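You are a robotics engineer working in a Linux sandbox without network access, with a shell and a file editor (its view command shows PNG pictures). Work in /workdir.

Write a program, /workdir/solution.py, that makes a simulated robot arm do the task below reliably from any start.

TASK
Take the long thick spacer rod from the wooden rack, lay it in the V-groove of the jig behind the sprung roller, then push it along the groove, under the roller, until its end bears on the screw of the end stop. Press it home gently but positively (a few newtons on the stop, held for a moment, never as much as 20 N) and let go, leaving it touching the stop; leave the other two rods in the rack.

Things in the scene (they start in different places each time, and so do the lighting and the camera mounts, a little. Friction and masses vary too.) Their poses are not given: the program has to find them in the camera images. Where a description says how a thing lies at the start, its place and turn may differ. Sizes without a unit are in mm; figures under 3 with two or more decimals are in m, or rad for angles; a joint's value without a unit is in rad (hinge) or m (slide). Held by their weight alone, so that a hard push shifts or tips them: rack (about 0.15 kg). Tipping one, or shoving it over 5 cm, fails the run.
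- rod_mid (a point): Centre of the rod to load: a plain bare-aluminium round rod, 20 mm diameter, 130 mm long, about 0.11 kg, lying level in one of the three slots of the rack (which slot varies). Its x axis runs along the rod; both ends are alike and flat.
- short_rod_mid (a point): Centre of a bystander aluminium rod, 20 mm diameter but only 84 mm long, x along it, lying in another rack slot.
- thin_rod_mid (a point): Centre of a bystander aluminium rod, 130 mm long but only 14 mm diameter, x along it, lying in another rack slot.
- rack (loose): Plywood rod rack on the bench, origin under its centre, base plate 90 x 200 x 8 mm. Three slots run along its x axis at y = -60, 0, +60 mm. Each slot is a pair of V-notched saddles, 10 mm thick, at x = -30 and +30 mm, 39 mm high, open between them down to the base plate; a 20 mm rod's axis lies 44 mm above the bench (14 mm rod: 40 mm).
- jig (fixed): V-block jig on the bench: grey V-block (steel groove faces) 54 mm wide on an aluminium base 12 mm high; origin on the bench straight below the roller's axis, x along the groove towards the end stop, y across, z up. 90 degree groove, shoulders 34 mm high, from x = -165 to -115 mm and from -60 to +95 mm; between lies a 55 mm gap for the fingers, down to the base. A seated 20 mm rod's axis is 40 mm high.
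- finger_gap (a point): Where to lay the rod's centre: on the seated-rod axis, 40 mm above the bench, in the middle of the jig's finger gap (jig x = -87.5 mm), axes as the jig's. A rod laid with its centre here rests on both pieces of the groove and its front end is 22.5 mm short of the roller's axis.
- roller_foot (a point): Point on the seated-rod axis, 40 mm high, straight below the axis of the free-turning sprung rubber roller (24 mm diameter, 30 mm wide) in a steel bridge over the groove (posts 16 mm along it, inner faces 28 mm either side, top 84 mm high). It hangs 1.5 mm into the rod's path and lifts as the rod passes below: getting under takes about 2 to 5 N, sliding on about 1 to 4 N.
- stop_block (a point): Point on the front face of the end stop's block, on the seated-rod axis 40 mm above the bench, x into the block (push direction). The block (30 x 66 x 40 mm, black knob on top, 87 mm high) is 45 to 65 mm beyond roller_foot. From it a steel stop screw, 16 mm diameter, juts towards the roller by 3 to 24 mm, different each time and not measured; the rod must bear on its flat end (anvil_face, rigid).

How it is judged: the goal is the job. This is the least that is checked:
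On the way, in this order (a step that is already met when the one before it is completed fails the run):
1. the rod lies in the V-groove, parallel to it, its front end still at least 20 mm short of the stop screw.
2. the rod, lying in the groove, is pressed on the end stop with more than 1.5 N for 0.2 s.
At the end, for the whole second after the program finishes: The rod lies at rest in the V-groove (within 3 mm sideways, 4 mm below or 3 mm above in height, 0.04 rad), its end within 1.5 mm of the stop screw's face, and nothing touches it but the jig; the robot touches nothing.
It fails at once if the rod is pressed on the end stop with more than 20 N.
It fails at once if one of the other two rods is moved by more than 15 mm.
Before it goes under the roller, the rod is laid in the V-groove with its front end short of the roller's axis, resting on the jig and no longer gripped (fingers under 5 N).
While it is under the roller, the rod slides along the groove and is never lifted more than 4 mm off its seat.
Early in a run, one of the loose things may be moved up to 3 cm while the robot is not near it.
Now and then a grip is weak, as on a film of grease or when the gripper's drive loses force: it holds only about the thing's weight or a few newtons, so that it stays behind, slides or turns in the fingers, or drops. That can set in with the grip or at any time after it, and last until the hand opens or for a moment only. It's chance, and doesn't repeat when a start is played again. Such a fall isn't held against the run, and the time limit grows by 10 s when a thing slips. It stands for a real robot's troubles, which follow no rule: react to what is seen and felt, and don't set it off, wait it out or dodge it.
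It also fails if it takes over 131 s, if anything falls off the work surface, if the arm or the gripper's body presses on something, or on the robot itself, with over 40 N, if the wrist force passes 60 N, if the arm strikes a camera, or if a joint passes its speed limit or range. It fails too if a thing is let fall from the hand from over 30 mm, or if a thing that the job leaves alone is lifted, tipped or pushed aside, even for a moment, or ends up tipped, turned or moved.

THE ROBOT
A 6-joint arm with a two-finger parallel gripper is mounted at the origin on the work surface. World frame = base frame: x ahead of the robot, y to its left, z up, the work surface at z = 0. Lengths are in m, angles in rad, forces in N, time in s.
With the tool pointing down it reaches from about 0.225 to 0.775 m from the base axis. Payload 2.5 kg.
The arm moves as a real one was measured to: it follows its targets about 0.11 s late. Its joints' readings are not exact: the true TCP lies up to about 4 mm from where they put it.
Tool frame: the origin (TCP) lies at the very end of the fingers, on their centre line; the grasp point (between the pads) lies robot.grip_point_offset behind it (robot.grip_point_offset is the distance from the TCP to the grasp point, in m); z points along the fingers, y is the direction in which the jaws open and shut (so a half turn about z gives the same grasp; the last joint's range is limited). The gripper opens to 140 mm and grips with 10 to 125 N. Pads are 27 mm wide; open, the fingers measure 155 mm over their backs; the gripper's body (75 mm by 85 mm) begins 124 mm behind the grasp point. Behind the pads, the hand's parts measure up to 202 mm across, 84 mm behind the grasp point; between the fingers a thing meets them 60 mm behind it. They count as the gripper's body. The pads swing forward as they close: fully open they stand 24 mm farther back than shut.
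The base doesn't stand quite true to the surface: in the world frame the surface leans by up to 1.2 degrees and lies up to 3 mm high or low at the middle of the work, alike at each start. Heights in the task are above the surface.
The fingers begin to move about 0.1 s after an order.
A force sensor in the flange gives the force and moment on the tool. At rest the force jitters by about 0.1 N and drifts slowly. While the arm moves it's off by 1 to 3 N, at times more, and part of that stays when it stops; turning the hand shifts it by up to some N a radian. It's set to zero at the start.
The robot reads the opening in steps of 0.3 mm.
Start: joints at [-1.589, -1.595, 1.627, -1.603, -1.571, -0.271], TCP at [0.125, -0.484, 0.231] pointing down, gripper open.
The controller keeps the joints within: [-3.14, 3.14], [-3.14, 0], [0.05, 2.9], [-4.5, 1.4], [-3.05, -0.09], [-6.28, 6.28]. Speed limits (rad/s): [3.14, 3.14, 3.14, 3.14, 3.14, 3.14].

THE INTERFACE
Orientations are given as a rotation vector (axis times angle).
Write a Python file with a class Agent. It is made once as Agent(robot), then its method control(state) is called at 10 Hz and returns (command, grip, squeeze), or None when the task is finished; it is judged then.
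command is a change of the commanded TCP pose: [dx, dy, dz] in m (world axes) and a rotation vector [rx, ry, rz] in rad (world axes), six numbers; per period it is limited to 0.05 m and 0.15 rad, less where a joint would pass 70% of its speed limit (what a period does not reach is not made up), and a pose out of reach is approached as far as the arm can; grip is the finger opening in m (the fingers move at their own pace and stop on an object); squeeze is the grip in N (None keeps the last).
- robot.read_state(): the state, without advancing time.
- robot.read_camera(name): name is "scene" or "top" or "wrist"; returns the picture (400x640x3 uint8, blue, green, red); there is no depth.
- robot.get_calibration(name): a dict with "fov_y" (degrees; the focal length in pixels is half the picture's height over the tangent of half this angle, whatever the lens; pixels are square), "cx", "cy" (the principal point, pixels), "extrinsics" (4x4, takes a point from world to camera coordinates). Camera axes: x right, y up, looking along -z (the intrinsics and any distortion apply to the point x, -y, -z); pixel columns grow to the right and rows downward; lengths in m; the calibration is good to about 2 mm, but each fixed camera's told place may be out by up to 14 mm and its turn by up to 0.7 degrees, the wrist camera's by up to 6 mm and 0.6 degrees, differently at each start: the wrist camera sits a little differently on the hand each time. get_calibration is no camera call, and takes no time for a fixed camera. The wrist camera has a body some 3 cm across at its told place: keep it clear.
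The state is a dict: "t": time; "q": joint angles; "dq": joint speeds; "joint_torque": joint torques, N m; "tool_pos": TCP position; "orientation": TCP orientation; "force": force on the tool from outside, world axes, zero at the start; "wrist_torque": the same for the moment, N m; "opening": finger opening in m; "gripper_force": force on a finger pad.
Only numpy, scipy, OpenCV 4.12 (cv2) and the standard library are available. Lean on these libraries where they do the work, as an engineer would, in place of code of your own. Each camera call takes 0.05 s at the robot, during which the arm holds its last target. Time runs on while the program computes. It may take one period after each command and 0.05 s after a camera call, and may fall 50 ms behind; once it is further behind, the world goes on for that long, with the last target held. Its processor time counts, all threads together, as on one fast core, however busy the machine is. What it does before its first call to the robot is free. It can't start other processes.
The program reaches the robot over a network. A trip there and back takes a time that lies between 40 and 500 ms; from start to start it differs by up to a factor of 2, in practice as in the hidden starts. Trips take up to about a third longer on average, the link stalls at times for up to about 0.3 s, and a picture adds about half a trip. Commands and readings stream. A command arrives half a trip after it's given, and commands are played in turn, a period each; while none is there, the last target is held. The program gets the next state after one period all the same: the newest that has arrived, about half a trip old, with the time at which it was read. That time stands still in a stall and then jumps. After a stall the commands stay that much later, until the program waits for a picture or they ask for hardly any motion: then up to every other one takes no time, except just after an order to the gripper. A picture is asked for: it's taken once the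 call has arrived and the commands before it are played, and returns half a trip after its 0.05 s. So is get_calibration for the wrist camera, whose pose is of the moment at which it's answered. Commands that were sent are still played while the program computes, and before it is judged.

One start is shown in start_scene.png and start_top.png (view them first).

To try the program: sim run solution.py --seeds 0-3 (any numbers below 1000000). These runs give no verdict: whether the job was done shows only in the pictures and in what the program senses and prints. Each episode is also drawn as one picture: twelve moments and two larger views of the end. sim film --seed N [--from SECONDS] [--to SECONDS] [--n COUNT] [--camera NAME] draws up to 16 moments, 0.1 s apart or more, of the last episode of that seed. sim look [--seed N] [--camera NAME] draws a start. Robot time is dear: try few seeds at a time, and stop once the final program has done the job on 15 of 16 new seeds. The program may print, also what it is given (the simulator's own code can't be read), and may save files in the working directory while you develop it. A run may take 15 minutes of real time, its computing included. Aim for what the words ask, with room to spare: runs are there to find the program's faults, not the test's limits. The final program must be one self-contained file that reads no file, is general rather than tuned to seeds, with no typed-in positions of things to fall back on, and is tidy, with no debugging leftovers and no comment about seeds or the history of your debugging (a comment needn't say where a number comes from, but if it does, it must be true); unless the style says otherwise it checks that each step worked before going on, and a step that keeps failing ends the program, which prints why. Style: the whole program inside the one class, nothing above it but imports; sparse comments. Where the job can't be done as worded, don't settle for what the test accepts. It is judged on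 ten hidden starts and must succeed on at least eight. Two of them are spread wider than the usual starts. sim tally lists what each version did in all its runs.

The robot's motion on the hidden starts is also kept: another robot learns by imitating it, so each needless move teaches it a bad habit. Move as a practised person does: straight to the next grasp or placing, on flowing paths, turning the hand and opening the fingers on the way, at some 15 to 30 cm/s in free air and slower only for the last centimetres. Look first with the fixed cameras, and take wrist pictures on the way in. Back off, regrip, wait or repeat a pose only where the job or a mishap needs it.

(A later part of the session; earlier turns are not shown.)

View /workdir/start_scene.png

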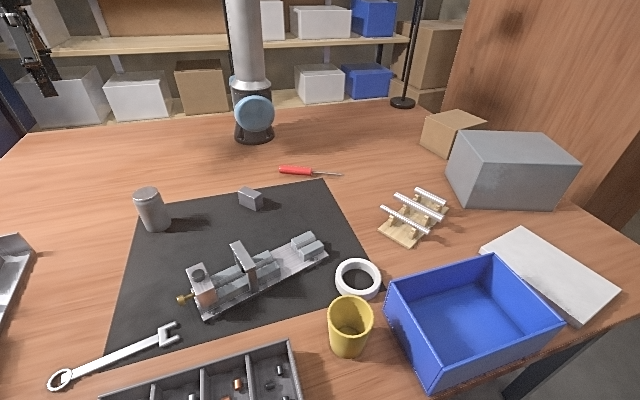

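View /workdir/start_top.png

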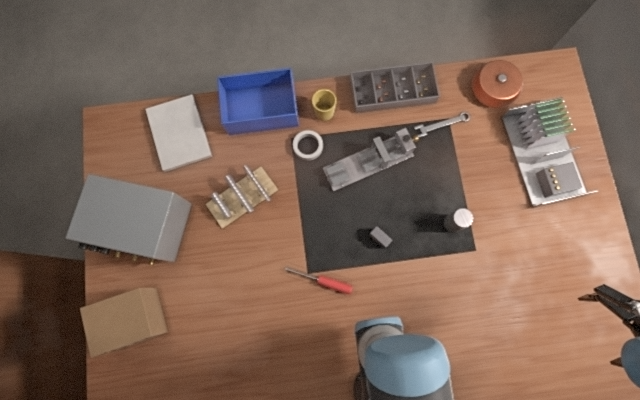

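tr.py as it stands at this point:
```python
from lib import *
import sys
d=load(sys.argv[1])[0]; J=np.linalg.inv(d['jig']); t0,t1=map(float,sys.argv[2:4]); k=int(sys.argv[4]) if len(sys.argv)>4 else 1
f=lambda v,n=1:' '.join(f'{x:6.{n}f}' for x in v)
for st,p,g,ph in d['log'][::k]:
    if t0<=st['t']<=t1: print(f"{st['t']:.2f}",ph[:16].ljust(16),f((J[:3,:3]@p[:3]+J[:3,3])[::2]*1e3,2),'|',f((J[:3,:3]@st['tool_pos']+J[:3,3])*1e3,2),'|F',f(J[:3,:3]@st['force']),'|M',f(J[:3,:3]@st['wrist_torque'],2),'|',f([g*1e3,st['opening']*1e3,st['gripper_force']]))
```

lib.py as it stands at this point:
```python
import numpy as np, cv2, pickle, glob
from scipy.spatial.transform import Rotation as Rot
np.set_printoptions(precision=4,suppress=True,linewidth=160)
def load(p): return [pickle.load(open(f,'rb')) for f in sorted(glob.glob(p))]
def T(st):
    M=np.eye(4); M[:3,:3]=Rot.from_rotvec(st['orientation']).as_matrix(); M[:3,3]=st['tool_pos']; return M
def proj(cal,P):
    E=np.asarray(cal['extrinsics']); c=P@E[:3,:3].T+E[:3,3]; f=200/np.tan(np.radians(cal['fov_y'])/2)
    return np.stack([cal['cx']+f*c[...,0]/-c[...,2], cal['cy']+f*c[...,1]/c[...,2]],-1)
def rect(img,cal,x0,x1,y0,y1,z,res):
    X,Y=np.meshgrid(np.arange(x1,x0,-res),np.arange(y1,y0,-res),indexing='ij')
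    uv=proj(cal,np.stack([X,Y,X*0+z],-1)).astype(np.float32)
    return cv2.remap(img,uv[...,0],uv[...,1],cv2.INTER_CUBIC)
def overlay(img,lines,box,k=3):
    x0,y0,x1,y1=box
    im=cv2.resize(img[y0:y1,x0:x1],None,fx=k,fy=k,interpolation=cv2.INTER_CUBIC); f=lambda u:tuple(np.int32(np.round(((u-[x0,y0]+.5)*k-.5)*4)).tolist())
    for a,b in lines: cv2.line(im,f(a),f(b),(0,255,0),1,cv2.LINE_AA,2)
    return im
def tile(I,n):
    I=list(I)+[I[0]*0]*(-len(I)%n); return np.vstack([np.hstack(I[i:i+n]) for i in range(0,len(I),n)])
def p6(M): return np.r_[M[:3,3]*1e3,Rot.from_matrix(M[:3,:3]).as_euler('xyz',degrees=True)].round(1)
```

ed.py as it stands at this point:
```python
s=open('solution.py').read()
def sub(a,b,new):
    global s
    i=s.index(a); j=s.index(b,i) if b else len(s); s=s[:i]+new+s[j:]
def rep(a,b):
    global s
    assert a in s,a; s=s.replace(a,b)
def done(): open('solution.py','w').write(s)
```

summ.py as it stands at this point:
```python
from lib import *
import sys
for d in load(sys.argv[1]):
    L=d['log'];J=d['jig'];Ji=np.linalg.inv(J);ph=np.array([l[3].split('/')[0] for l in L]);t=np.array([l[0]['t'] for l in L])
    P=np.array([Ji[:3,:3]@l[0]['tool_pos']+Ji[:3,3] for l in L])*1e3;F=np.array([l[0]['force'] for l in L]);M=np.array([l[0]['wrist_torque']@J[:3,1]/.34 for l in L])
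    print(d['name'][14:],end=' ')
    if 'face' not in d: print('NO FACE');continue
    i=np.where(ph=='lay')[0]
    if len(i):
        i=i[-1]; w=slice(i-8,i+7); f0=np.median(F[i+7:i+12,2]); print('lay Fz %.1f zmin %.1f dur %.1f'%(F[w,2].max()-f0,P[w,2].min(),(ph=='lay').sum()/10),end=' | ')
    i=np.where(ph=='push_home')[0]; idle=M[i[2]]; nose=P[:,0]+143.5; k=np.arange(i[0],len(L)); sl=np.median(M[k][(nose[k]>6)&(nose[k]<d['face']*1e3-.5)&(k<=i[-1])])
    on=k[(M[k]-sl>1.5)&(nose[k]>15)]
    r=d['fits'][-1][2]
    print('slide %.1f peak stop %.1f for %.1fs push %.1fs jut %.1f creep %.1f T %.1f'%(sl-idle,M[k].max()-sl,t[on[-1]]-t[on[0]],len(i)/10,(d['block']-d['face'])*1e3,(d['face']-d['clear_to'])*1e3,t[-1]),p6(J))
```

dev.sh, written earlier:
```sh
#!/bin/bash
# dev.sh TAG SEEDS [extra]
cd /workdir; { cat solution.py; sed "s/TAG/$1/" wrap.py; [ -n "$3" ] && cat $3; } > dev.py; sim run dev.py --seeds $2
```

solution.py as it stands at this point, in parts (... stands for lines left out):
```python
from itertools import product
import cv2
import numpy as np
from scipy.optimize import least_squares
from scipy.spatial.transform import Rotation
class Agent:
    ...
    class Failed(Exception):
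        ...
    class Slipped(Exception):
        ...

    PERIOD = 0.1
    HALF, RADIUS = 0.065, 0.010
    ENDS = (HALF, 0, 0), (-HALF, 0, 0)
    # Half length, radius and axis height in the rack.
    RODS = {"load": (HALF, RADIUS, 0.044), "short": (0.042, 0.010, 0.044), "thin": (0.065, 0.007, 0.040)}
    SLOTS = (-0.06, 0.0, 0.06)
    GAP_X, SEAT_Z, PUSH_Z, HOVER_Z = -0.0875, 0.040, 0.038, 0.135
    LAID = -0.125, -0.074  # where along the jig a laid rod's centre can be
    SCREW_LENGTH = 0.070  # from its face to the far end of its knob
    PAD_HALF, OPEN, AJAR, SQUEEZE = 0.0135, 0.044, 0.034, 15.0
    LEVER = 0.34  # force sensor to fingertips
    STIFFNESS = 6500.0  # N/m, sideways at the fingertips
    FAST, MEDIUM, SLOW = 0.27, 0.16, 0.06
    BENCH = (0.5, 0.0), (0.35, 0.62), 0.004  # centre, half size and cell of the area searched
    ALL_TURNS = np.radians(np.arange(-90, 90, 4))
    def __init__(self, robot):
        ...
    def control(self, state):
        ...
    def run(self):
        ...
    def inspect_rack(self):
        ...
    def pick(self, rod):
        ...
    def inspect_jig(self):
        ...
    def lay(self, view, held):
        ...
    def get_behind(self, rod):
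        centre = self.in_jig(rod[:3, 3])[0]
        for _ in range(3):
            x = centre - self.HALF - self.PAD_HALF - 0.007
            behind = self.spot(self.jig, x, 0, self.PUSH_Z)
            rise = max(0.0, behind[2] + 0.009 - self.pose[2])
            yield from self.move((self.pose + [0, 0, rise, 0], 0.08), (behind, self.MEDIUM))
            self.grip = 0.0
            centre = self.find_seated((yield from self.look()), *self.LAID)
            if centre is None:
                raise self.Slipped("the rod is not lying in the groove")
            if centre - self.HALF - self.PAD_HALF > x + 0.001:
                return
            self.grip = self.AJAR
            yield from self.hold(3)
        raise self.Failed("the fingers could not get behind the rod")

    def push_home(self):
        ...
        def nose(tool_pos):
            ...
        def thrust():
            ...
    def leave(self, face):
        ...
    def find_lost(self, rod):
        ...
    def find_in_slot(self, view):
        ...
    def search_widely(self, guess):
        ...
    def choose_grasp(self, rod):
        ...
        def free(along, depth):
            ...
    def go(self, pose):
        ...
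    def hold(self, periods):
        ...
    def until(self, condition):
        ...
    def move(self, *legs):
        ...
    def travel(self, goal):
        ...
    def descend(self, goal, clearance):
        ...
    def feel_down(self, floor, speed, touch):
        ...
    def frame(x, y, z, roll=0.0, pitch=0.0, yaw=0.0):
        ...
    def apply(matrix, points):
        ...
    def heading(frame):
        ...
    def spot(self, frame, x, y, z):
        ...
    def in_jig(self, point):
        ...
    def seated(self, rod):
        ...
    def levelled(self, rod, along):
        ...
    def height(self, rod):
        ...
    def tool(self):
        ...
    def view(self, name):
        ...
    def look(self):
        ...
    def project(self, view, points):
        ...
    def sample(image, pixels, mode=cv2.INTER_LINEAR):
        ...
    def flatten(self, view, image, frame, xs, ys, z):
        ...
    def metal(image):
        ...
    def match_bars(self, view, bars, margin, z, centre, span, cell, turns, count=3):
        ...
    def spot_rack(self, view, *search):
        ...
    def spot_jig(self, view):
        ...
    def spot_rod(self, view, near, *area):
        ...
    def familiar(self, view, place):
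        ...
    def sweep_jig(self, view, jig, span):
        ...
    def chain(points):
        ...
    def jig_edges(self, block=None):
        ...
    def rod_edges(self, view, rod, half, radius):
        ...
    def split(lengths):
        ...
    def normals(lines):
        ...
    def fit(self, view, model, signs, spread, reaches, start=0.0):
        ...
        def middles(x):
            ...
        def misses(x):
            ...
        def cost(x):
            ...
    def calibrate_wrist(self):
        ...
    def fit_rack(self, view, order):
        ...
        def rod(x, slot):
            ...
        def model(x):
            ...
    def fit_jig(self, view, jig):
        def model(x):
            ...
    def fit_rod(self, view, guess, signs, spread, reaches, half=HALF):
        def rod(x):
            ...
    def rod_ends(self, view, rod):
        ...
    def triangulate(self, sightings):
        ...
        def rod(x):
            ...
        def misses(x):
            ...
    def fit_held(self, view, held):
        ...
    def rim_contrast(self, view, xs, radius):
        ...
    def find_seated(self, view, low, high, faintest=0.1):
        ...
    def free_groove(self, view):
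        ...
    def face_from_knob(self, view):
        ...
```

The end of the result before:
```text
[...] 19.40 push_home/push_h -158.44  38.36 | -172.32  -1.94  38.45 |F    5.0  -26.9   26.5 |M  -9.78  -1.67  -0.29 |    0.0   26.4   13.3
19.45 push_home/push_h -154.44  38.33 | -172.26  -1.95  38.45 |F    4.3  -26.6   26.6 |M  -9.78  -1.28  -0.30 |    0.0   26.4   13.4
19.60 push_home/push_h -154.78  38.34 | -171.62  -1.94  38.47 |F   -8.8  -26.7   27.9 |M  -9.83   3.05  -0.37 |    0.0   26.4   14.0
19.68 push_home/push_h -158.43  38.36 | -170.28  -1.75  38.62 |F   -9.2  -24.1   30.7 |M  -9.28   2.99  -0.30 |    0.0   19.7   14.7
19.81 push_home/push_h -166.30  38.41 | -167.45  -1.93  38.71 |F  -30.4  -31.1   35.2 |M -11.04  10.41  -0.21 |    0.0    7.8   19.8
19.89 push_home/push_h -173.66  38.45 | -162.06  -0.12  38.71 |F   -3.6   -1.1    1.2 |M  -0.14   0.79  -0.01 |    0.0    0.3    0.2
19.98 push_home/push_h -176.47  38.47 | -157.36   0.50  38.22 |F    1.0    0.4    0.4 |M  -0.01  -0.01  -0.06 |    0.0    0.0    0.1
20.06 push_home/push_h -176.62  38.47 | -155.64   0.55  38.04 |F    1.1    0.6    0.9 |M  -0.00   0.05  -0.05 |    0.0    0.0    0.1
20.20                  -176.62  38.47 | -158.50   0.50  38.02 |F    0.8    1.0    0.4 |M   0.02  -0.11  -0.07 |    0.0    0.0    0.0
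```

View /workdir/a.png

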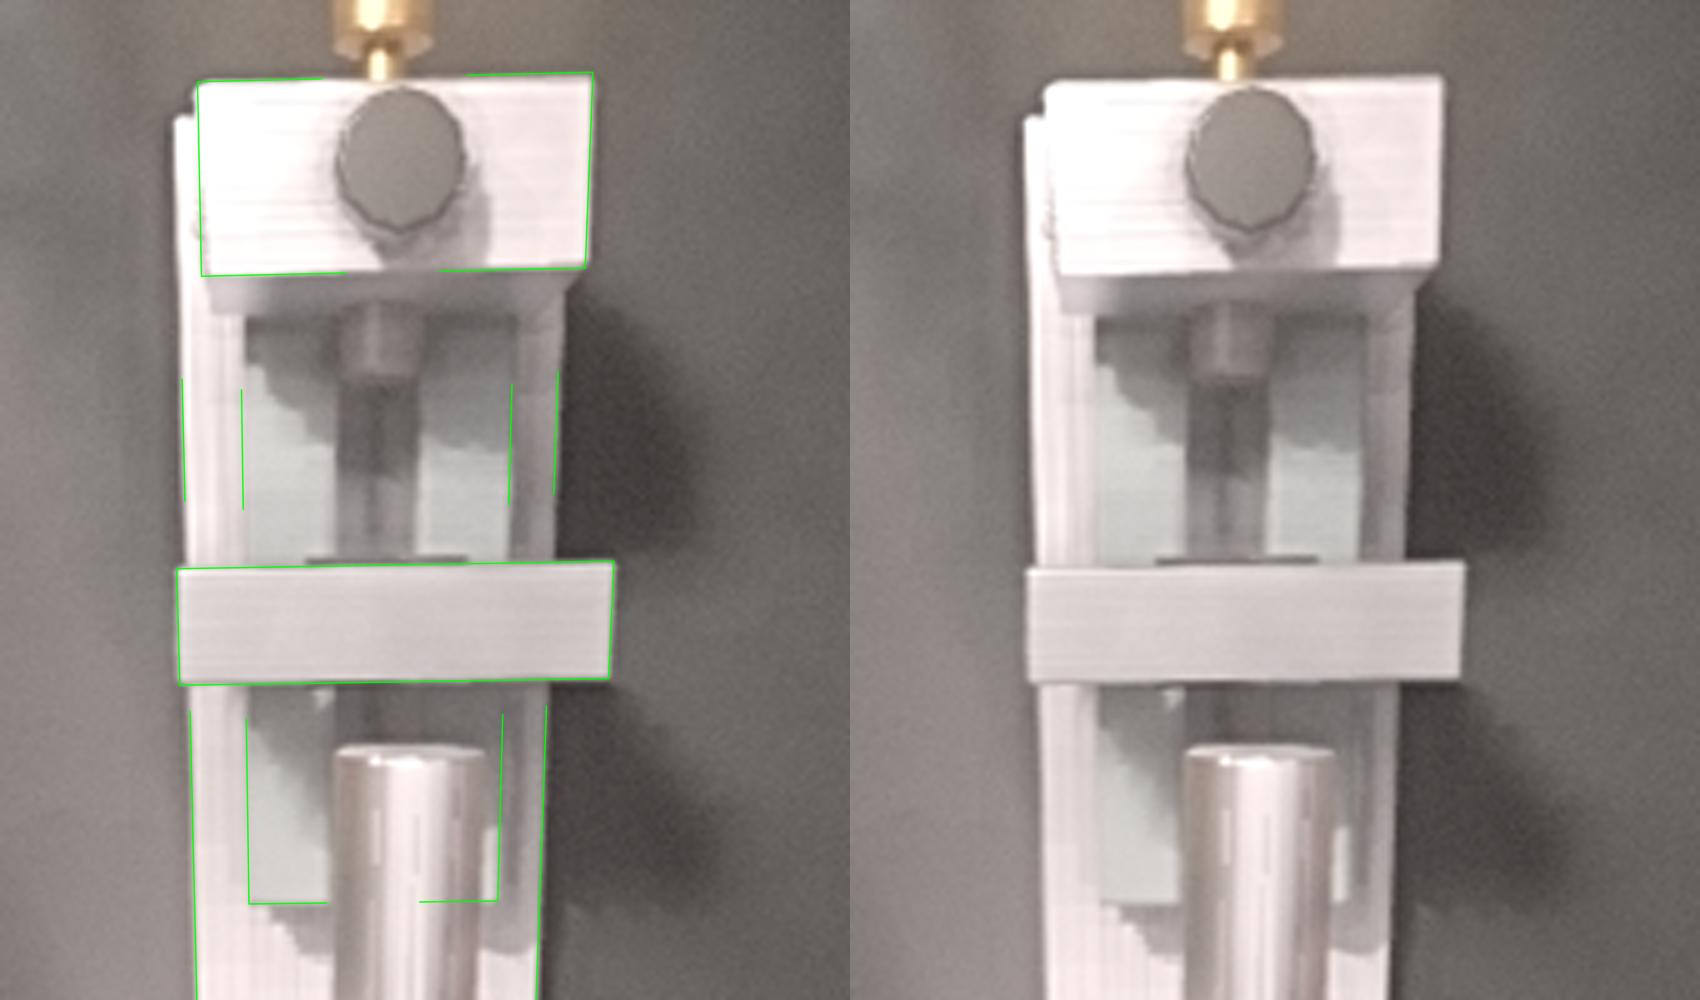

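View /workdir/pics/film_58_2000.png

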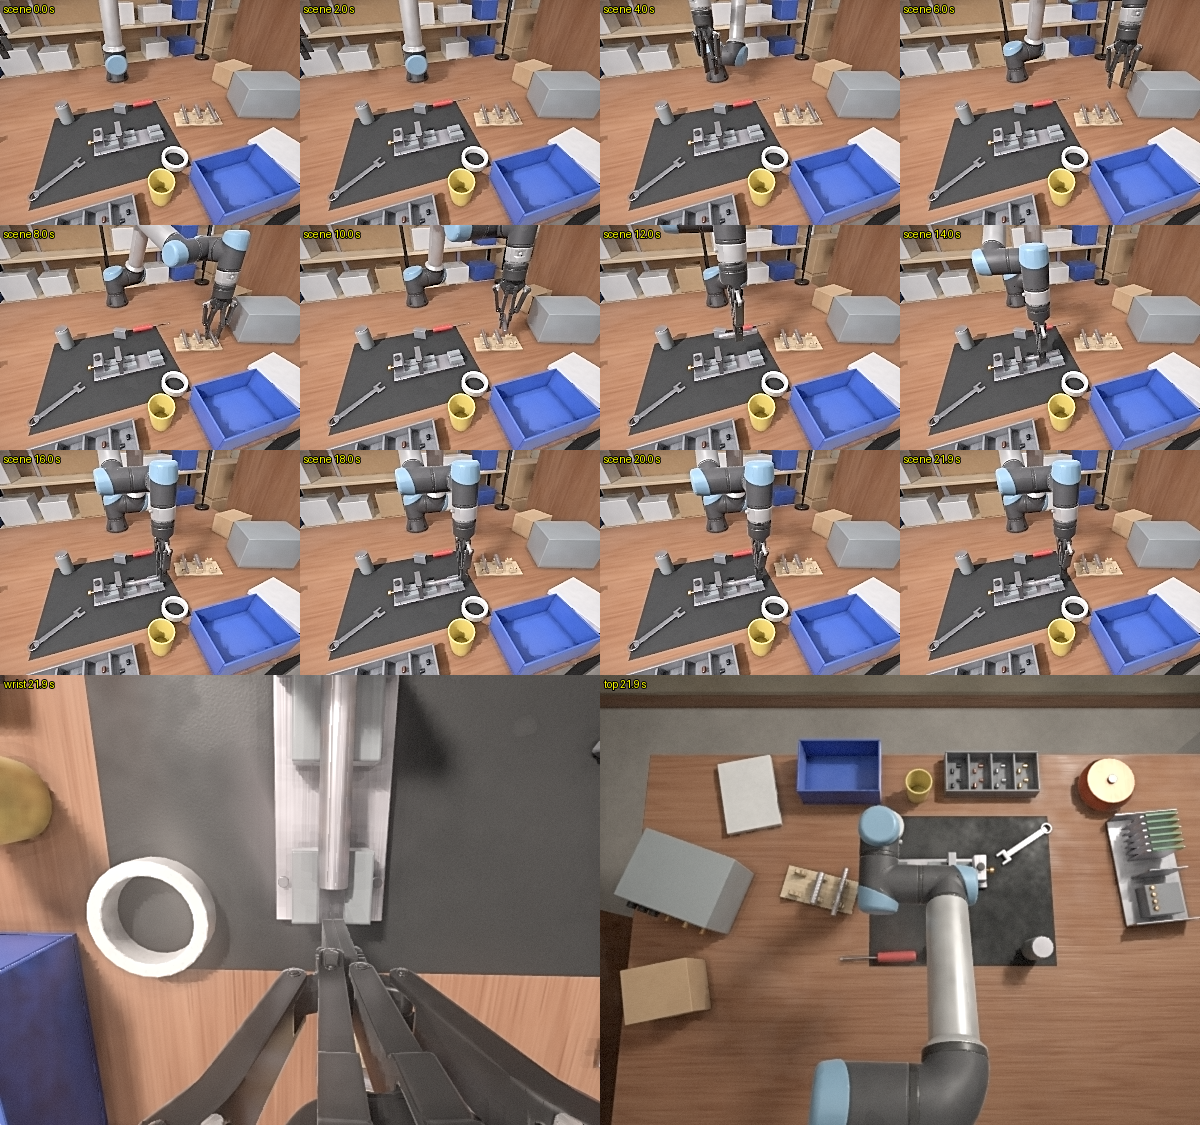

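```bash
cd /workdir; python3 tr.py 'data/r5*' 13.3 17; python3 -c "
from lib import *
from solution import Agent
a=Agent(None)
for d in load('data/r[345]*'):
    L=d['log'];a.jig=d['jig'];c=d['fits'][0][2][0]
    z=[(a.in_jig(l[0]['tool_pos'])[2],l[0]['force'][2]) for l in L if l[3][:3] in('lay','get')]
    r=[]
    for k in (-1,):
        J,b,q=a.fit_jig(d['pics'][k][1],d['jig']); r+=[a.in_jig(a.apply(J,(-.0875,0,.04)))[2]*1e3,q]
    print(d['name'][14:22],p6(d['jig']),p6(d['rack'])[:3],'cal',(c*1e3).round(1),'zmin %.1f'%(min(z)[0]*1e3),'refit',np.round(r,2),'resid jig %.1f rack %.1f'%tuple((p[2]+.02*(p[0]-.45))*1e3 for p in (a.apply(a.jig,(-.0875,0,0)),d['rack'][:3,3])))"
```

```text
13.38 lay/feel_down/go -87.27  24.02 | -87.24   0.13  24.65 |F    1.1    2.9    1.0 |M   0.43  -0.07  -0.02 |   18.6   19.0   14.5
13.49 lay/feel_down/go -87.27  23.84 | -87.22   0.25  24.51 |F    1.3    2.5    1.3 |M   0.45  -0.08  -0.01 |   18.6   19.0   14.5
13.59 lay/feel_down/go -87.27  23.66 | -87.22   0.26  24.50 |F    1.1    2.2    1.3 |M   0.43  -0.07  -0.01 |   18.6   19.0   14.5
13.69 lay/feel_down/go -87.27  23.48 | -87.22   0.26  24.50 |F    1.1    2.4    1.3 |M   0.43  -0.08  -0.01 |   18.6   19.0   14.5
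13.78 lay/feel_down/go -87.27  23.30 | -87.21   0.26  24.50 |F    1.0    2.6    1.7 |M   0.43  -0.08  -0.01 |   18.6   19.0   14.5
13.89 lay/feel_down/go -87.27  23.12 | -87.21   0.31  24.42 |F    0.8    2.6    1.9 |M   0.54  -0.07   0.00 |   18.6   19.0   14.5
13.98 lay/feel_down/go -87.27  22.94 | -87.20   0.39  24.33 |F    1.0    3.1    2.5 |M   0.63  -0.08  -0.01 |   18.6   19.0   14.5
14.08 lay/hold/go      -87.27  22.94 | -87.19   0.46  24.21 |F    0.6    3.5    3.1 |M   0.74  -0.06  -0.02 |   34.0   19.0   14.6
14.18 lay/hold/go      -87.27  22.94 | -87.18   0.55  24.10 |F    0.7    3.7    3.5 |M   0.84  -0.06  -0.01 |   34.0   19.0   14.6
14.25 lay/hold/go      -87.27  22.94 | -87.18   0.60  24.02 |F    0.6    3.9    3.5 |M   0.91  -0.07  -0.01 |   34.0   19.0   14.6
14.35 get_behind/move/ -87.27  23.04 | -87.17   0.69  23.92 |F    0.5    4.1    4.4 |M   0.96  -0.05  -0.03 |   34.0   19.0   14.7
14.47 get_behind/move/ -87.27  24.31 | -87.16   0.78  23.80 |F    0.2    4.3    5.3 |M   0.97  -0.01  -0.05 |   34.0   19.0   14.8
14.56 get_behind/move/ -87.25  28.31 | -87.18   0.62  23.64 |F    0.4    1.2    0.6 |M  -0.01   0.03  -0.08 |   34.0   23.1    0.0
14.56 get_behind/move/ -87.45  34.91 | -87.18   0.62  23.64 |F    0.4    1.2    0.6 |M  -0.01   0.03  -0.08 |   34.0   23.1    0.0
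14.78 get_behind/move/ -90.09  41.19 | -87.26   0.03  23.06 |F    1.2    1.3    0.9 |M   0.03   0.01  -0.09 |   34.0   33.9    0.0
14.89 get_behind/move/ -98.25  44.26 | -87.26   0.03  23.11 |F    1.3    1.3    1.0 |M   0.02   0.02  -0.08 |   34.0   33.9    0.0
14.99 get_behind/move/ -111.78  44.09 | -87.27  -0.04  23.37 |F    1.0    1.6    0.4 |M   0.02   0.01  -0.07 |   34.0   33.9    0.0
15.09 get_behind/move/ -127.52  42.59 | -87.27  -0.11  24.91 |F    0.7    1.8    0.2 |M   0.03   0.02  -0.08 |   34.0   33.9    0.0
15.19 get_behind/move/ -143.40  40.99 | -87.30  -0.20  28.87 |F    0.9    1.6   -0.0 |M   0.01  -0.01  -0.08 |   34.0   33.9    0.0
15.29 get_behind/move/ -158.04  39.51 | -87.92  -0.21  34.90 |F    0.7    1.5   -0.3 |M  -0.01  -0.08  -0.06 |   34.0   33.9    0.0
15.39 get_behind/move/ -168.15  38.49 | -91.16  -0.16  40.62 |F    1.4    0.5   -0.1 |M   0.00  -0.12  -0.06 |   34.0   33.9    0.0
15.49 get_behind/move/ -172.35  38.07 | -99.27  -0.10  43.69 |F    1.3    0.9    1.4 |M   0.01  -0.10  -0.05 |   34.0   33.9    0.0
15.53 get_behind/move/ -173.00  38.00 | -103.15  -0.10  44.01 |F    1.1    0.7    1.1 |M   0.01  -0.08  -0.05 |   34.0   33.9    0.0
15.62 get_behind/look/ -173.00  38.00 | -117.06  -0.06  43.60 |F    2.7    1.5   -0.2 |M   0.01  -0.05  -0.11 |    0.0   33.9    0.0
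15.78 get_behind/look/ -173.00  38.00 | -141.67  -0.00  41.29 |F    1.5    1.3    0.6 |M   0.00  -0.00  -0.06 |    0.0   33.9    0.0
16.50 get_behind/look/ -173.00  38.00 | -172.45  -1.96  38.45 |F    5.7  -26.5   26.2 |M  -9.78  -1.81  -0.28 |    0.0   26.4   13.3
16.57 get_behind/look/ -173.00  38.00 | -172.45  -1.96  38.45 |F    5.4  -26.7   26.1 |M  -9.78  -1.81  -0.29 |    0.0   26.4   13.3
16.70 get_behind/look/ -173.00  38.00 | -172.45  -1.96  38.45 |F    5.6  -26.7   26.1 |M  -9.77  -1.81  -0.29 |    0.0   26.4   13.3
16.80 get_behind/look/ -173.00  38.00 | -172.45  -1.96  38.45 |F    5.8  -27.0   26.2 |M  -9.77  -1.82  -0.28 |    0.0   26.4   13.3
16.87 get_behind/look/ -173.00  38.00 | -172.45  -1.96  38.45 |F    5.6  -26.7   26.3 |M  -9.78  -1.81  -0.28 |    0.0   26.4   13.3
16.97 get_behind/look/ -173.00  38.00 | -172.45  -1.96  38.45 |F    5.7  -26.6   26.6 |M  -9.77  -1.81  -0.28 |    0.0   26.4   13.3
r3_54321 [ 643.5 -139.1   -4.7   -0.7    0.1  -93.8] [490.1 336.5  -0.4] cal [-1.   2.7 -4.9 -1.1] zmin 21.9 refit [40.02  0.85] resid jig -0.6 rack 0.4
r3_54326 [644.8 -99.9  -4.9  -1.2   0.5 -99.1] [587.2 187.3  -2.1] cal [-1.2 -0.4 -2.  -2.8] zmin 21.2 refit [39.35  0.89] resid jig 0.1 rack 0.6
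r3_54328 [ 643.1 -136.5   -5.8   -0.9    0.4  -97.2] [504.7 325.9  -1.3] cal [3.7 2.  1.5 6.1] zmin 21.5 refit [39.96  0.94] resid jig -1.1 rack -0.3
r3_54329 [ 645.5 -152.2   -4.8   -1.2    0.8  -79.7] [500.7 156.5   0. ] cal [-2.5 -0.8 -2.2  8. ] zmin 22.1 refit [39.63  0.87] resid jig -0.0 rack 1.1
r3_58196 [ 511.4 -140.4   -3.4   -0.8    0.3  -80.2] [450.  380.8  -2. ] cal [-0.3  3.3 -2.   1.8] zmin 21.9 refit [41.58  0.93] resid jig -2.0 rack -2.0
r3_58269 [ 604.  -146.1   -3.5   -0.8    0.4 -101.9] [501.5 279.7  -1.5] cal [-4.2 -3.2  2.8 -2.9] zmin 19.4 refit [40.39  0.95] resid jig 0.5 rack -0.5
r4_50143 [ 643.5 -191.4   -4.1   -0.9    0.2  -77.2] [485.3 351.8  -0.9] cal [-3.5  3.6  0.1  3.9] zmin 21.7 refit [39.58  0.87] resid jig -0.3 rack -0.2
r4_50143 [ 546.8 -185.1   -3.6   -1.1   -0.  -105.3] [413.7 304.   -0.1] cal [-4.3  0.6 -1.5  7.5] zmin 21.3 refit [40.08  0.83] resid jig -1.2 rack -0.8
r4_50151 [ 588.7 -146.2   -3.8   -1.3   -0.1  -96.4] [471.6 143.6   0.8] cal [1.9 0.4 4.6 0.7] zmin 22.6 refit [39.45  0.95] resid jig -1.0 rack 1.2
r4_50157 [ 635.9 -129.8   -3.9   -1.1    0.1  -86.4] [511.1 293.2  -0.8] cal [-3.2  1.5 -2.1 -2.8] zmin 21.6 refit [39.71  0.97] resid jig -0.2 rack 0.4
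r4_53942 [ 661.6 -174.6   -4.2   -1.2    0.4 -102.3] [621.4 233.6  -2. ] cal [-3.4 -0.4 -1.5  2.5] zmin 21.9 refit [38.73  0.96] resid jig 1.0 rack 1.5
r4_53956 [ 589.3 -100.8   -2.    -1.2   -0.2  -89.3] [552.3 274.3  -1.4] cal [ 0.7  6.2 -1.  -6.1] zmin 21.0 refit [38.75  0.97] resid jig 0.5 rack 0.7
r4_54351 [581.1 -89.2  -5.   -0.7   0.4 -91.4] [548.2 340.   -1. ] cal [-0.   0.8 -2.1  1.9] zmin 23.0 refit [40.47  0.87] resid jig -1.8 rack 0.9
r4_56052 [ 678.1 -113.7   -4.3   -0.9   -0.2  -81.7] [467.2 216.3   1. ] cal [-0.1  2.3  1.9 -5.3] zmin 21.8 refit [39.58  0.91] resid jig -0.3 rack 1.3
r5_78309 [590.5 -59.4  -4.3  -1.1  -0.2 -89.3] [547.9 293.9  -1.3] cal [-0.3  0.2 -2.5  5.5] zmin 23.1 refit [41.59  0.41] resid jig -1.9 rack 0.7
```

```bash
cd /workdir; python3 - <<'E'
from ed import *
rep("0.040, 0.038, 0.135","0.040, 0.043, 0.135")
rep("behind[2] + 0.009 -","behind[2] + 0.006 -")
rep('''            if centre - self.HALF - self.PAD_HALF > x + 0.001:
''','''            yield from self.until(lambda: self.state["opening"] < 0.01)
            if self.state["opening"] < 0.01 and centre - self.HALF - self.PAD_HALF > x + 0.001:
''')
done()
E
./dev.sh r6 2000-2000 | cut -c1-160; python3 summ.py 'data/r6*'; python3 tr.py 'data/r6*' 16.5 24 3 | cut -c1-130
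```

```text
seed 2000: ran (25.24 s, 0.78 s of it while the program computed)
  peaks (forces smoothed over 0.04 s; joint_speed as a share of its limit): {'wrist_N': 6.61, 'joint_speed': 0.28}
  printed:
    /workdir/data/r6_79880550602.pkl
    held shift -0.2 sag 1.3 True
    seated (-87.0, array([0.21, 0.41], dtype=float32))
    block 58.7 clear 41.7 face 44.9
    seated (-20.1, array([0.08, 0.32], dtype=float32))
    Done: the rod rests against the stop.
    calibrate_wrist:1.00 fit_rack:0.53 fit_rack:0.60 fit_rack:0.54 fit_rack:0.80 fit_jig:0.90 fit_rod:0.72
seed 2000 drawn, picture: /workdir/pics/film_60_2000.png
1 run
r6_79880550602.pkl lay Fz 5.2 zmin 23.1 dur 2.8 | slide 1.1 peak stop 5.3 for 1.1s push 5.5s jut 13.9 creep 3.1 T 23.2 [590.5 -59.4  -4.4  -1.1  -0.2 -89.3]
16.57 push_home/push_h -172.31  43.11 | -173.00   0.06  43.11 |F    1.2    1.0   -0.2 |M  -0.00  -0.04  -0.08 |    0.0    0.0    0
16.87 push_home/push_h -163.00  43.09 | -172.97   0.07  43.11 |F    1.4    1.0   -0.1 |M  -0.01  -0.04  -0.07 |    0.0    0.0    0
17.19 push_home/push_h -151.00  43.07 | -170.04   0.05  43.10 |F    0.9    0.7    0.1 |M   0.01   0.02  -0.05 |    0.0    0.0    0
17.46 push_home/push_h -139.00  43.06 | -160.42   0.03  43.07 |F    0.1    1.1   -0.4 |M  -0.06   0.08  -0.08 |    0.0    0.0    0
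17.75 push_home/push_h -127.00  43.04 | -149.32   0.01  43.06 |F   -0.4    1.4    0.3 |M  -0.11   0.15  -0.07 |    0.0    0.0    0
18.08 push_home/push_h -115.00  43.02 | -136.23  -0.04  43.03 |F   -0.6    0.9    0.6 |M  -0.25   0.40  -0.08 |    0.0    0.0    0
18.39 push_home/push_h -103.94  43.00 | -124.50  -0.09  42.99 |F   -0.8    0.5    0.3 |M  -0.32   0.38  -0.07 |    0.0    0.0    0
18.71 push_home/push_h -101.76  43.00 | -111.91  -0.14  42.94 |F   -0.8   -0.2    0.5 |M  -0.38   0.37  -0.08 |    0.0    0.0    0
18.99 push_home/push_h -101.76  43.00 | -103.13  -0.16  42.91 |F   -0.9    0.1    0.4 |M  -0.36   0.33  -0.07 |    0.0    0.0    0
19.30 push_home/push_h -101.16  43.00 | -101.94  -0.17  42.90 |F   -0.7    0.4    0.7 |M  -0.36   0.36  -0.11 |    0.0    0.0    0
19.60 push_home/push_h -100.68  43.00 | -101.78  -0.17  42.90 |F   -0.7    0.7    0.6 |M  -0.36   0.36  -0.08 |    0.0    0.0    0
19.89 push_home/push_h -100.14  43.00 | -101.21  -0.17  42.90 |F   -0.6    0.1    0.7 |M  -0.37   0.36  -0.08 |    0.0    0.0    0
20.20 push_home/push_h -99.66  43.00 | -100.75  -0.17  42.90 |F   -0.7   -0.1    0.7 |M  -0.37   0.37  -0.07 |    0.0    0.0    0.
20.49 push_home/push_h -99.12  43.00 | -100.22  -0.16  42.90 |F   -0.4    0.2    0.2 |M  -0.34   0.35  -0.05 |    0.0    0.0    0.
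20.79 push_home/push_h -98.66  43.00 | -99.74  -0.17  42.89 |F   -0.9   -0.2   -0.1 |M  -0.35   0.35  -0.06 |    0.0    0.0    0.5
21.10 push_home/push_h -98.14  43.00 | -99.24  -0.17  42.90 |F   -0.5   -0.2    0.2 |M  -0.36   0.35  -0.06 |    0.0    0.0    0.5
21.38 push_home/push_h -97.72  43.00 | -98.81  -0.18  42.89 |F   -1.6   -0.4    0.0 |M  -0.39   0.63  -0.04 |    0.0    0.0    0.9
21.70 push_home/push_h -97.62  43.00 | -98.70  -0.18  42.89 |F   -4.1   -0.5    0.1 |M  -0.42   1.52  -0.04 |    0.0    0.0    2.3
22.01 leave/move/go    -97.65  43.00 | -98.63  -0.19  42.88 |F   -5.5   -0.7    0.5 |M  -0.42   2.08  -0.02 |    0.0    0.0    3.1
22.28 leave/move/go    -101.95  44.39 | -98.63  -0.19  42.89 |F   -5.9   -0.4    0.9 |M  -0.43   2.15  -0.01 |    0.0    0.0    3.
22.56 leave/move/go    -106.00  77.63 | -98.77  -0.19  42.89 |F   -4.2   -0.7    0.2 |M  -0.42   1.67  -0.03 |    0.0    0.0    2.
22.89 leave/move/go    -107.35 111.44 | -103.28  -0.29  48.71 |F    0.1    1.3   -1.9 |M  -0.00  -0.01  -0.07 |    0.0    0.0    0
23.20 leave/look/look/ -107.41 112.99 | -106.41  -0.70  88.79 |F   -0.4    0.8    0.2 |M  -0.00  -0.01  -0.04 |    0.0    0.0    0
```

```bash
cd /workdir; sim run solution.py --seeds 3000-3007 > f1.txt; grep -v -e drawn -e printed f1.txt | sed 's/(forces.*limit)//'; if ! grep -qi stopped f1.txt; then sim run solution.py --seeds 3008-3015 > f2.txt; grep -v -e drawn -e printed f2.txt | sed 's/(forces.*limit)//'; fi; python3 -c "
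from lib import *
F=sorted(glob.glob('pics/film_*_30??.png'),key=lambda f:f[-8:])
I=[]
for f in F:
    a=cv2.imread(f); I.append(cv2.putText(np.hstack([a[675:975,230:420],a[770:1070,700:1090]]),f[-8:-4],(195,25),0,.8,(0,255,255),2))
cv2.imwrite('a.png',tile(I,4))"
```

View /workdir/a.png

```text
seed 3000: ran (29.61 s, 0.85 s of it while the program computed)
  peaks : {'wrist_N': 6.93, 'joint_speed': 0.28}
    Done: the rod rests against the stop.
seed 3001: ran (27.67 s, 0.85 s of it while the program computed)
  peaks : {'wrist_N': 7.41, 'joint_speed': 0.3}
    Done: the rod rests against the stop.
seed 3002: ran (26.63 s, 0.81 s of it while the program computed)
  peaks : {'wrist_N': 9.76, 'joint_speed': 0.28}
    Done: the rod rests against the stop.
seed 3003: ran (26.68 s, 0.75 s of it while the program computed)
  peaks : {'wrist_N': 19.35, 'joint_speed': 0.28}
    Done: the rod rests against the stop.
seed 3004: ran (24.06 s, 0.82 s of it while the program computed)
  peaks : {'wrist_N': 8.32, 'joint_speed': 0.27}
    Done: the rod rests against the stop.
seed 3005: ran (26.22 s, 0.69 s of it while the program computed)
  peaks : {'wrist_N': 8.58, 'joint_speed': 0.3}
    Done: the rod rests against the stop.
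seed 3006: ran (27.12 s, 0.82 s of it while the program computed)
  peaks : {'wrist_N': 10.06, 'joint_speed': 0.3}
    Done: the rod rests against the stop.
seed 3007: ran (25.53 s, 0.87 s of it while the program computed)
  peaks : {'wrist_N': 10.97, 'joint_speed': 0.26}
    Done: the rod rests against the stop.
8 run
seed 3008: ran (27.88 s, 0.78 s of it while the program computed)
  peaks : {'wrist_N': 8.0, 'joint_speed': 0.3}
    Done: the rod rests against the stop.
seed 3009: ran (25.96 s, 0.8 s of it while the program computed)
  peaks : {'wrist_N': 6.51, 'joint_speed': 0.37}
    Done: the rod rests against the stop.
seed 3010: ran (29.08 s, 0.78 s of it while the program computed)
  peaks : {'wrist_N': 7.62, 'joint_speed': 0.27}
    Done: the rod rests against the stop.
seed 3011: ran (27.56 s, 0.8 s of it while the program computed)
  peaks : {'wrist_N': 6.75, 'joint_speed': 0.3}
    Done: the rod rests against the stop.
seed 3012: ran (27.87 s, 0.74 s of it while the program computed)
  peaks : {'wrist_N': 17.56, 'joint_speed': 0.31}
    Done: the rod rests against the stop.
seed 3013: ran (28.93 s, 0.82 s of it while the program computed)
  peaks : {'wrist_N': 7.89, 'joint_speed': 0.3}
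    Done: the rod rests against the stop.
seed 3014: ran (29.3 s, 0.69 s of it while the program computed)
  peaks : {'wrist_N': 12.62, 'joint_speed': 0.3}
    Done: the rod rests against the stop.
seed 3015: ran (26.31 s, 0.82 s of it while the program computed)
  peaks : {'wrist_N': 7.52, 'joint_speed': 0.3}
    Done: the rod rests against the stop.
8 run
```

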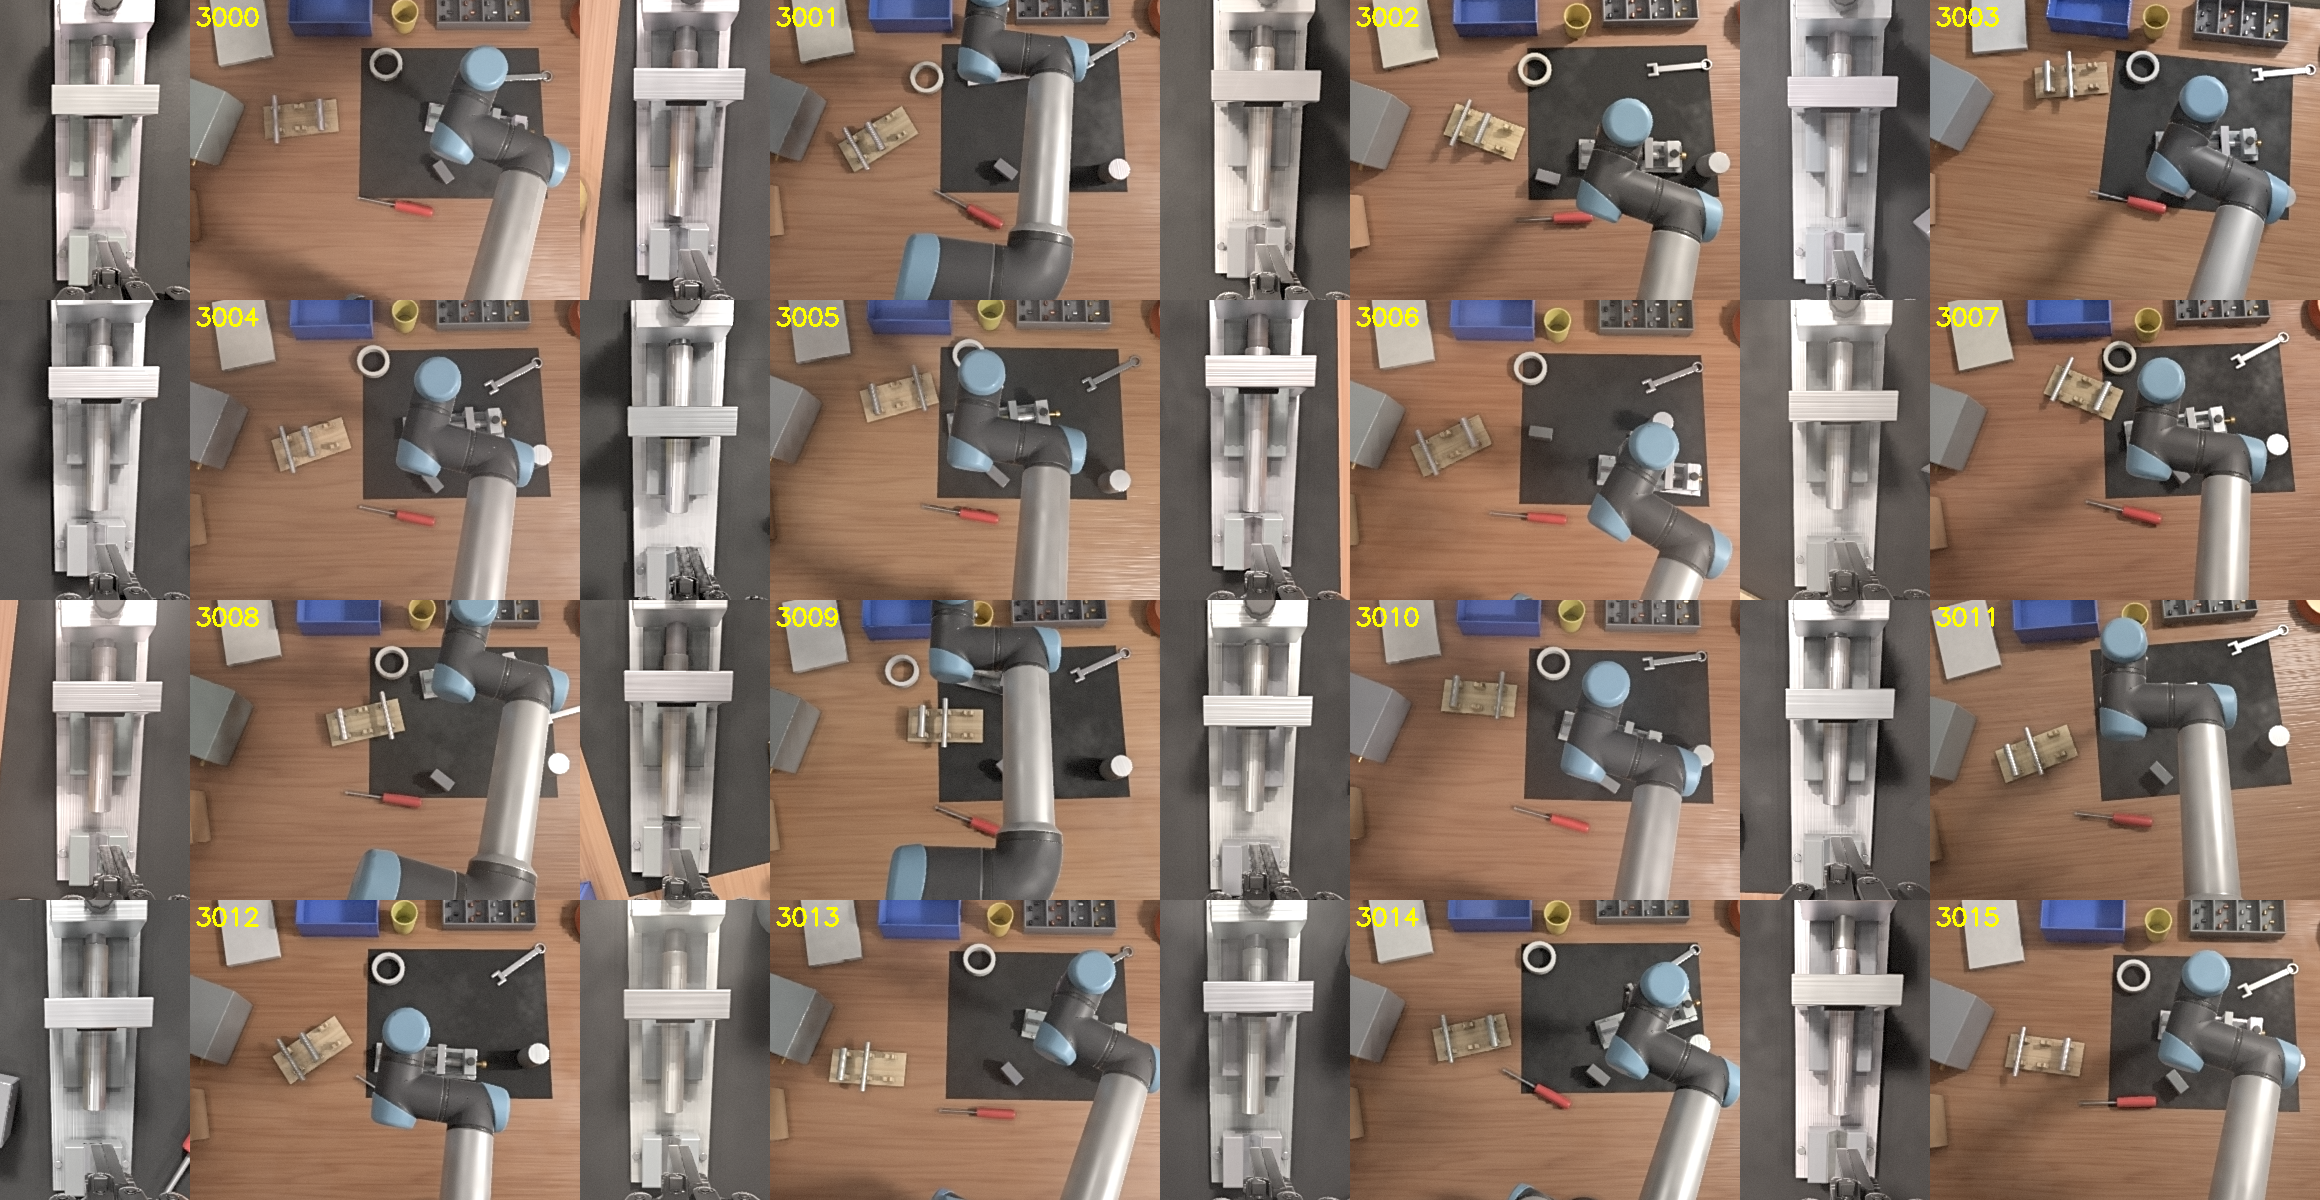

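```bash
cd /workdir; sim tally | tail -30; python3 - <<'E'
import ast,re
s=open('solution.py').read(); t=ast.parse(s)
print([type(n).__name__ for n in t.body], len(s.splitlines()),'lines')
print('unused:',[f.name for f in t.body[-1].body if isinstance(f,ast.FunctionDef) and 'self.'+f.name not in s])
print(*re.findall(r'.*(?:# |print\(|open\(|seed).*',s),sep='\n')
E
```

```text
versions 1-5: 27 runs
version 6, dev.py: 3 runs, on seeds 11-13; peak wrist force 8 N, highest fall 69 mm, largest shift of a thing to be left alone 1 mm
version 7, dev.py: 4 runs, on seeds 14-17; peak wrist force 62 N, highest fall 74 mm, largest shift of a thing to be left alone 21 mm
version 8, dev.py: 2 runs, on seeds 16-17; peak wrist force 21 N, highest fall 78 mm, largest shift of a thing to be left alone 0 mm
version 9, dev.py: 2 runs, on seeds 14-15; peak wrist force 61 N, highest fall 59 mm, largest shift of a thing to be left alone 12 mm
version 10, dev.py: 1 runs, on seeds 12; peak wrist force 29 N, highest fall 61 mm, largest shift of a thing to be left alone 1 mm
version 11, dev.py: 1 runs, on seeds 14; peak wrist force 22 N, highest fall 69 mm, largest shift of a thing to be left alone 20 mm
version 12, dev.py: 8 runs, on seeds 100-107; peak wrist force 19 N, highest fall 0 mm, largest shift of a thing to be left alone 1 mm
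version 13, dev.py: 2 runs, on seeds 18-19; peak wrist force 8 N, highest fall 0 mm, largest shift of a thing to be left alone 0 mm
version 14, solution.py: 8 runs, on seeds 2000-2007; peak wrist force 51 N, highest fall 0 mm, largest shift of a thing to be left alone 1 mm
version 15, dev.py: 1 runs, on seeds 2000; peak wrist force 54 N, highest fall 0 mm, largest shift of a thing to be left alone 0 mm
version 16, dev.py: 1 runs, on seeds 2000; peak wrist force 7 N, highest fall 0 mm, largest shift of a thing to be left alone 0 mm
version 17, solution.py as it stands: 16 runs, on seeds 3000-3015; peak wrist force 19 N, highest fall 0 mm, largest shift of a thing to be left alone 3 mm
['ImportFrom', 'Import', 'Import', 'ImportFrom', 'ImportFrom', 'ClassDef'] 708 lines
unused: ['__init__', 'control']
    # Half length, radius and axis height in the rack.
    LAID = -0.125, -0.074  # where along the jig a laid rod's centre can be
    SCREW_LENGTH = 0.070  # from its face to the far end of its knob
    LEVER = 0.34  # force sensor to fingertips
    STIFFNESS = 6500.0  # N/m, sideways at the fingertips
    BENCH = (0.5, 0.0), (0.35, 0.62), 0.004  # centre, half size and cell of the area searched
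            print("Stopped:", reason)
    # ---- The job ----
                print("Recovering:", reason)
        if along < -0.02 and self.block is None:  # held so, the rod will hide the stop screw
        # Fingers that stop just inside the rod's width cannot ram it should it fall from them.
            # The wrist moment gives the push far more steadily than the force reading does.
            # The arm is springy: limiting the target's lead limits the force, however late the readings are.
        print("Done: the rod rests against the stop.")
    # ---- Mishaps ----
        # Only a shallow grasp can be far off centre, as it must clear the jig's shoulders.
    # ---- Motion; a pose is x, y, z and yaw of the downward-pointing tool ----
        # Averaging over a sliding window rounds the corners and ramps the speed.
        # Bend the path outwards where it would pass too near the base.
    # ---- Geometry ----
    # ---- Cameras ----
    # ---- Rough search ----
    # ---- Edge models; an edge's sign is 1 if it is brighter on its right, -1 if darker, 0 if unknown ----
        left = [((-0.110, 0.040, 0.012), (-0.020, 0.040, 0.012), 1),  # base
                ((-0.010, 0.000, 0.084), (-0.010, 0.038, 0.084), 1),  # bridge
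                ((-0.060, 0.027, 0.034), (-0.020, 0.027, 0.034), 0),  # shoulders
    # ---- Fine fits ----
        # In linear light the blur does not make the bright metal look larger, and so nearer.
```

```bash
cd /workdir; for s in 3003 3012; do sim film --seed $s --from 7 --to 9.8 --n 15 --camera wrist; done | tee f3.txt; python3 -c "
import cv2,numpy as np
cv2.imwrite('a.png',np.vstack([cv2.imread(l.split()[-1]) for l in open('f3.txt')]))"
```

View /workdir/a.png

```text
picture: /workdir/pics/part_1_3003.png
picture: /workdir/pics/part_2_3012.png
```

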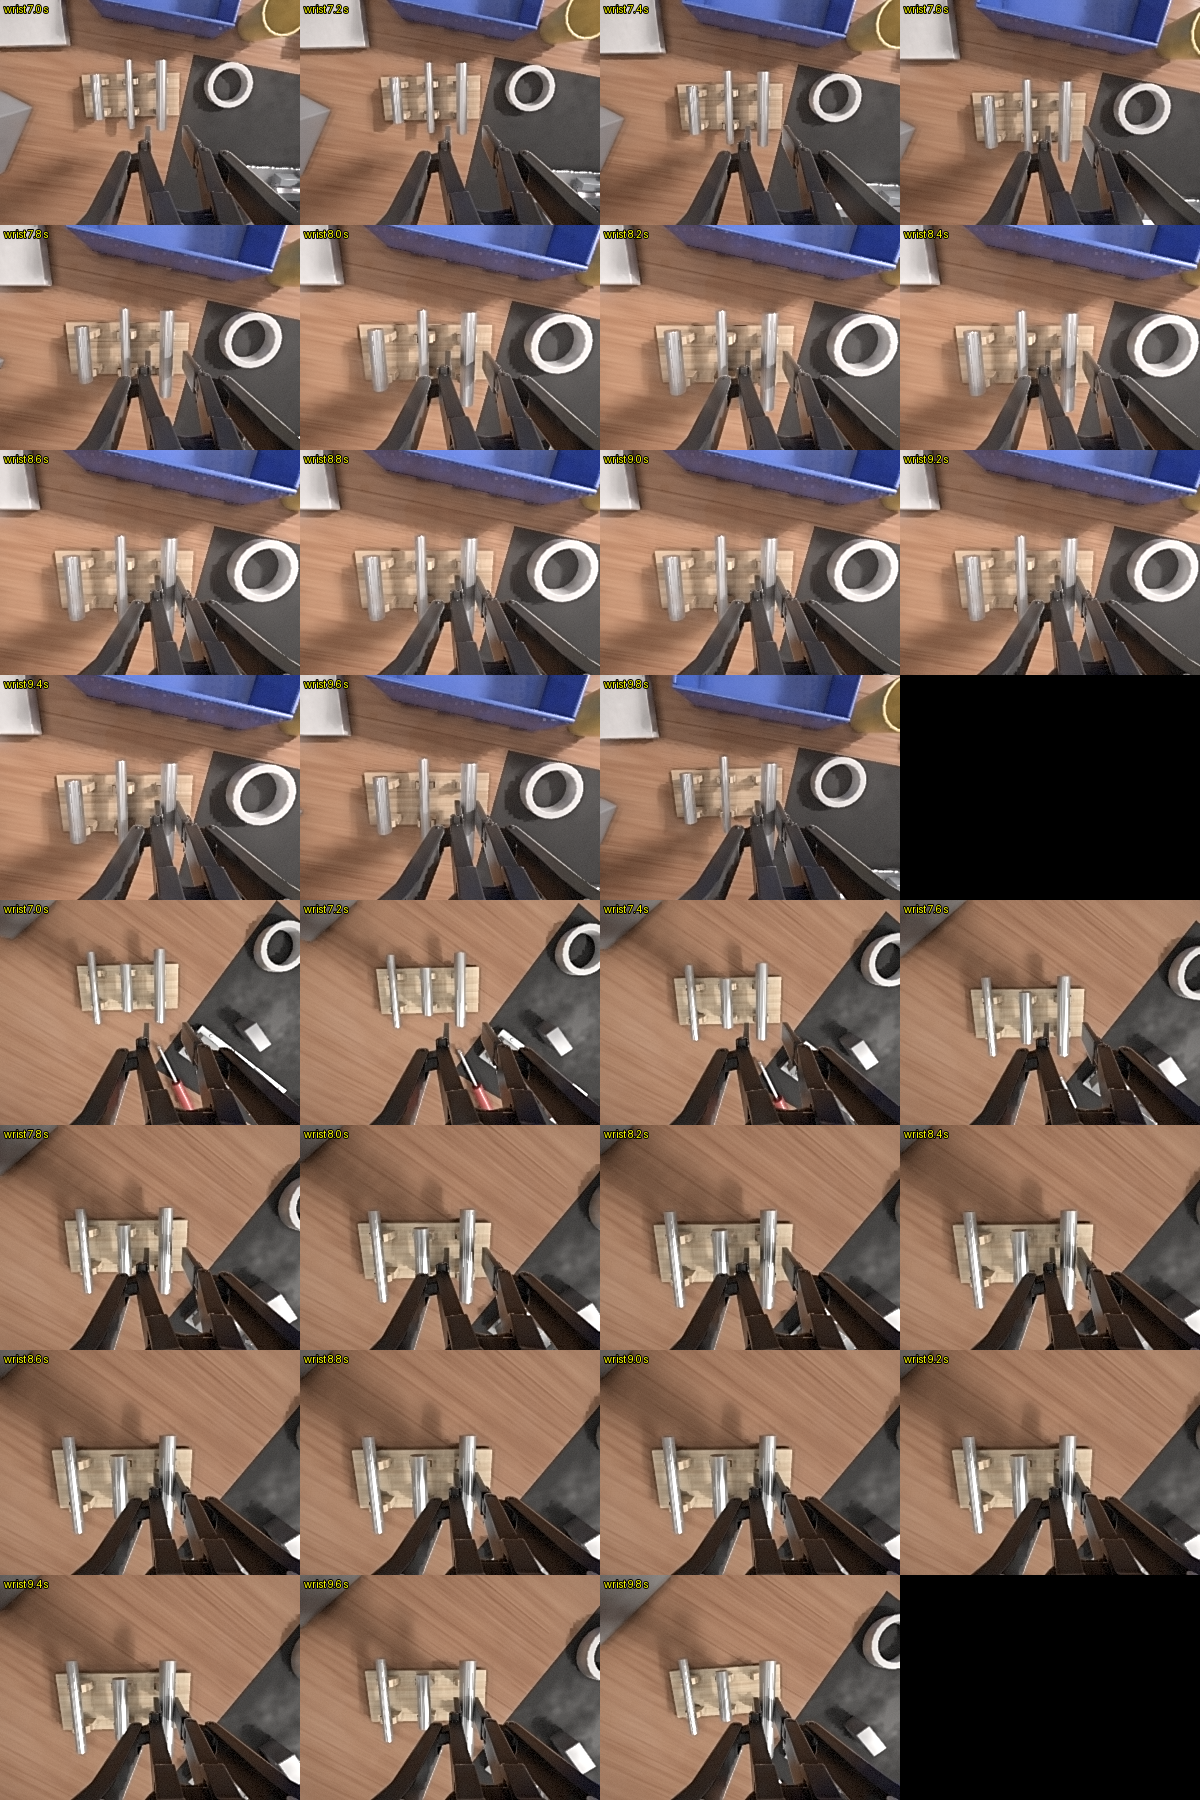

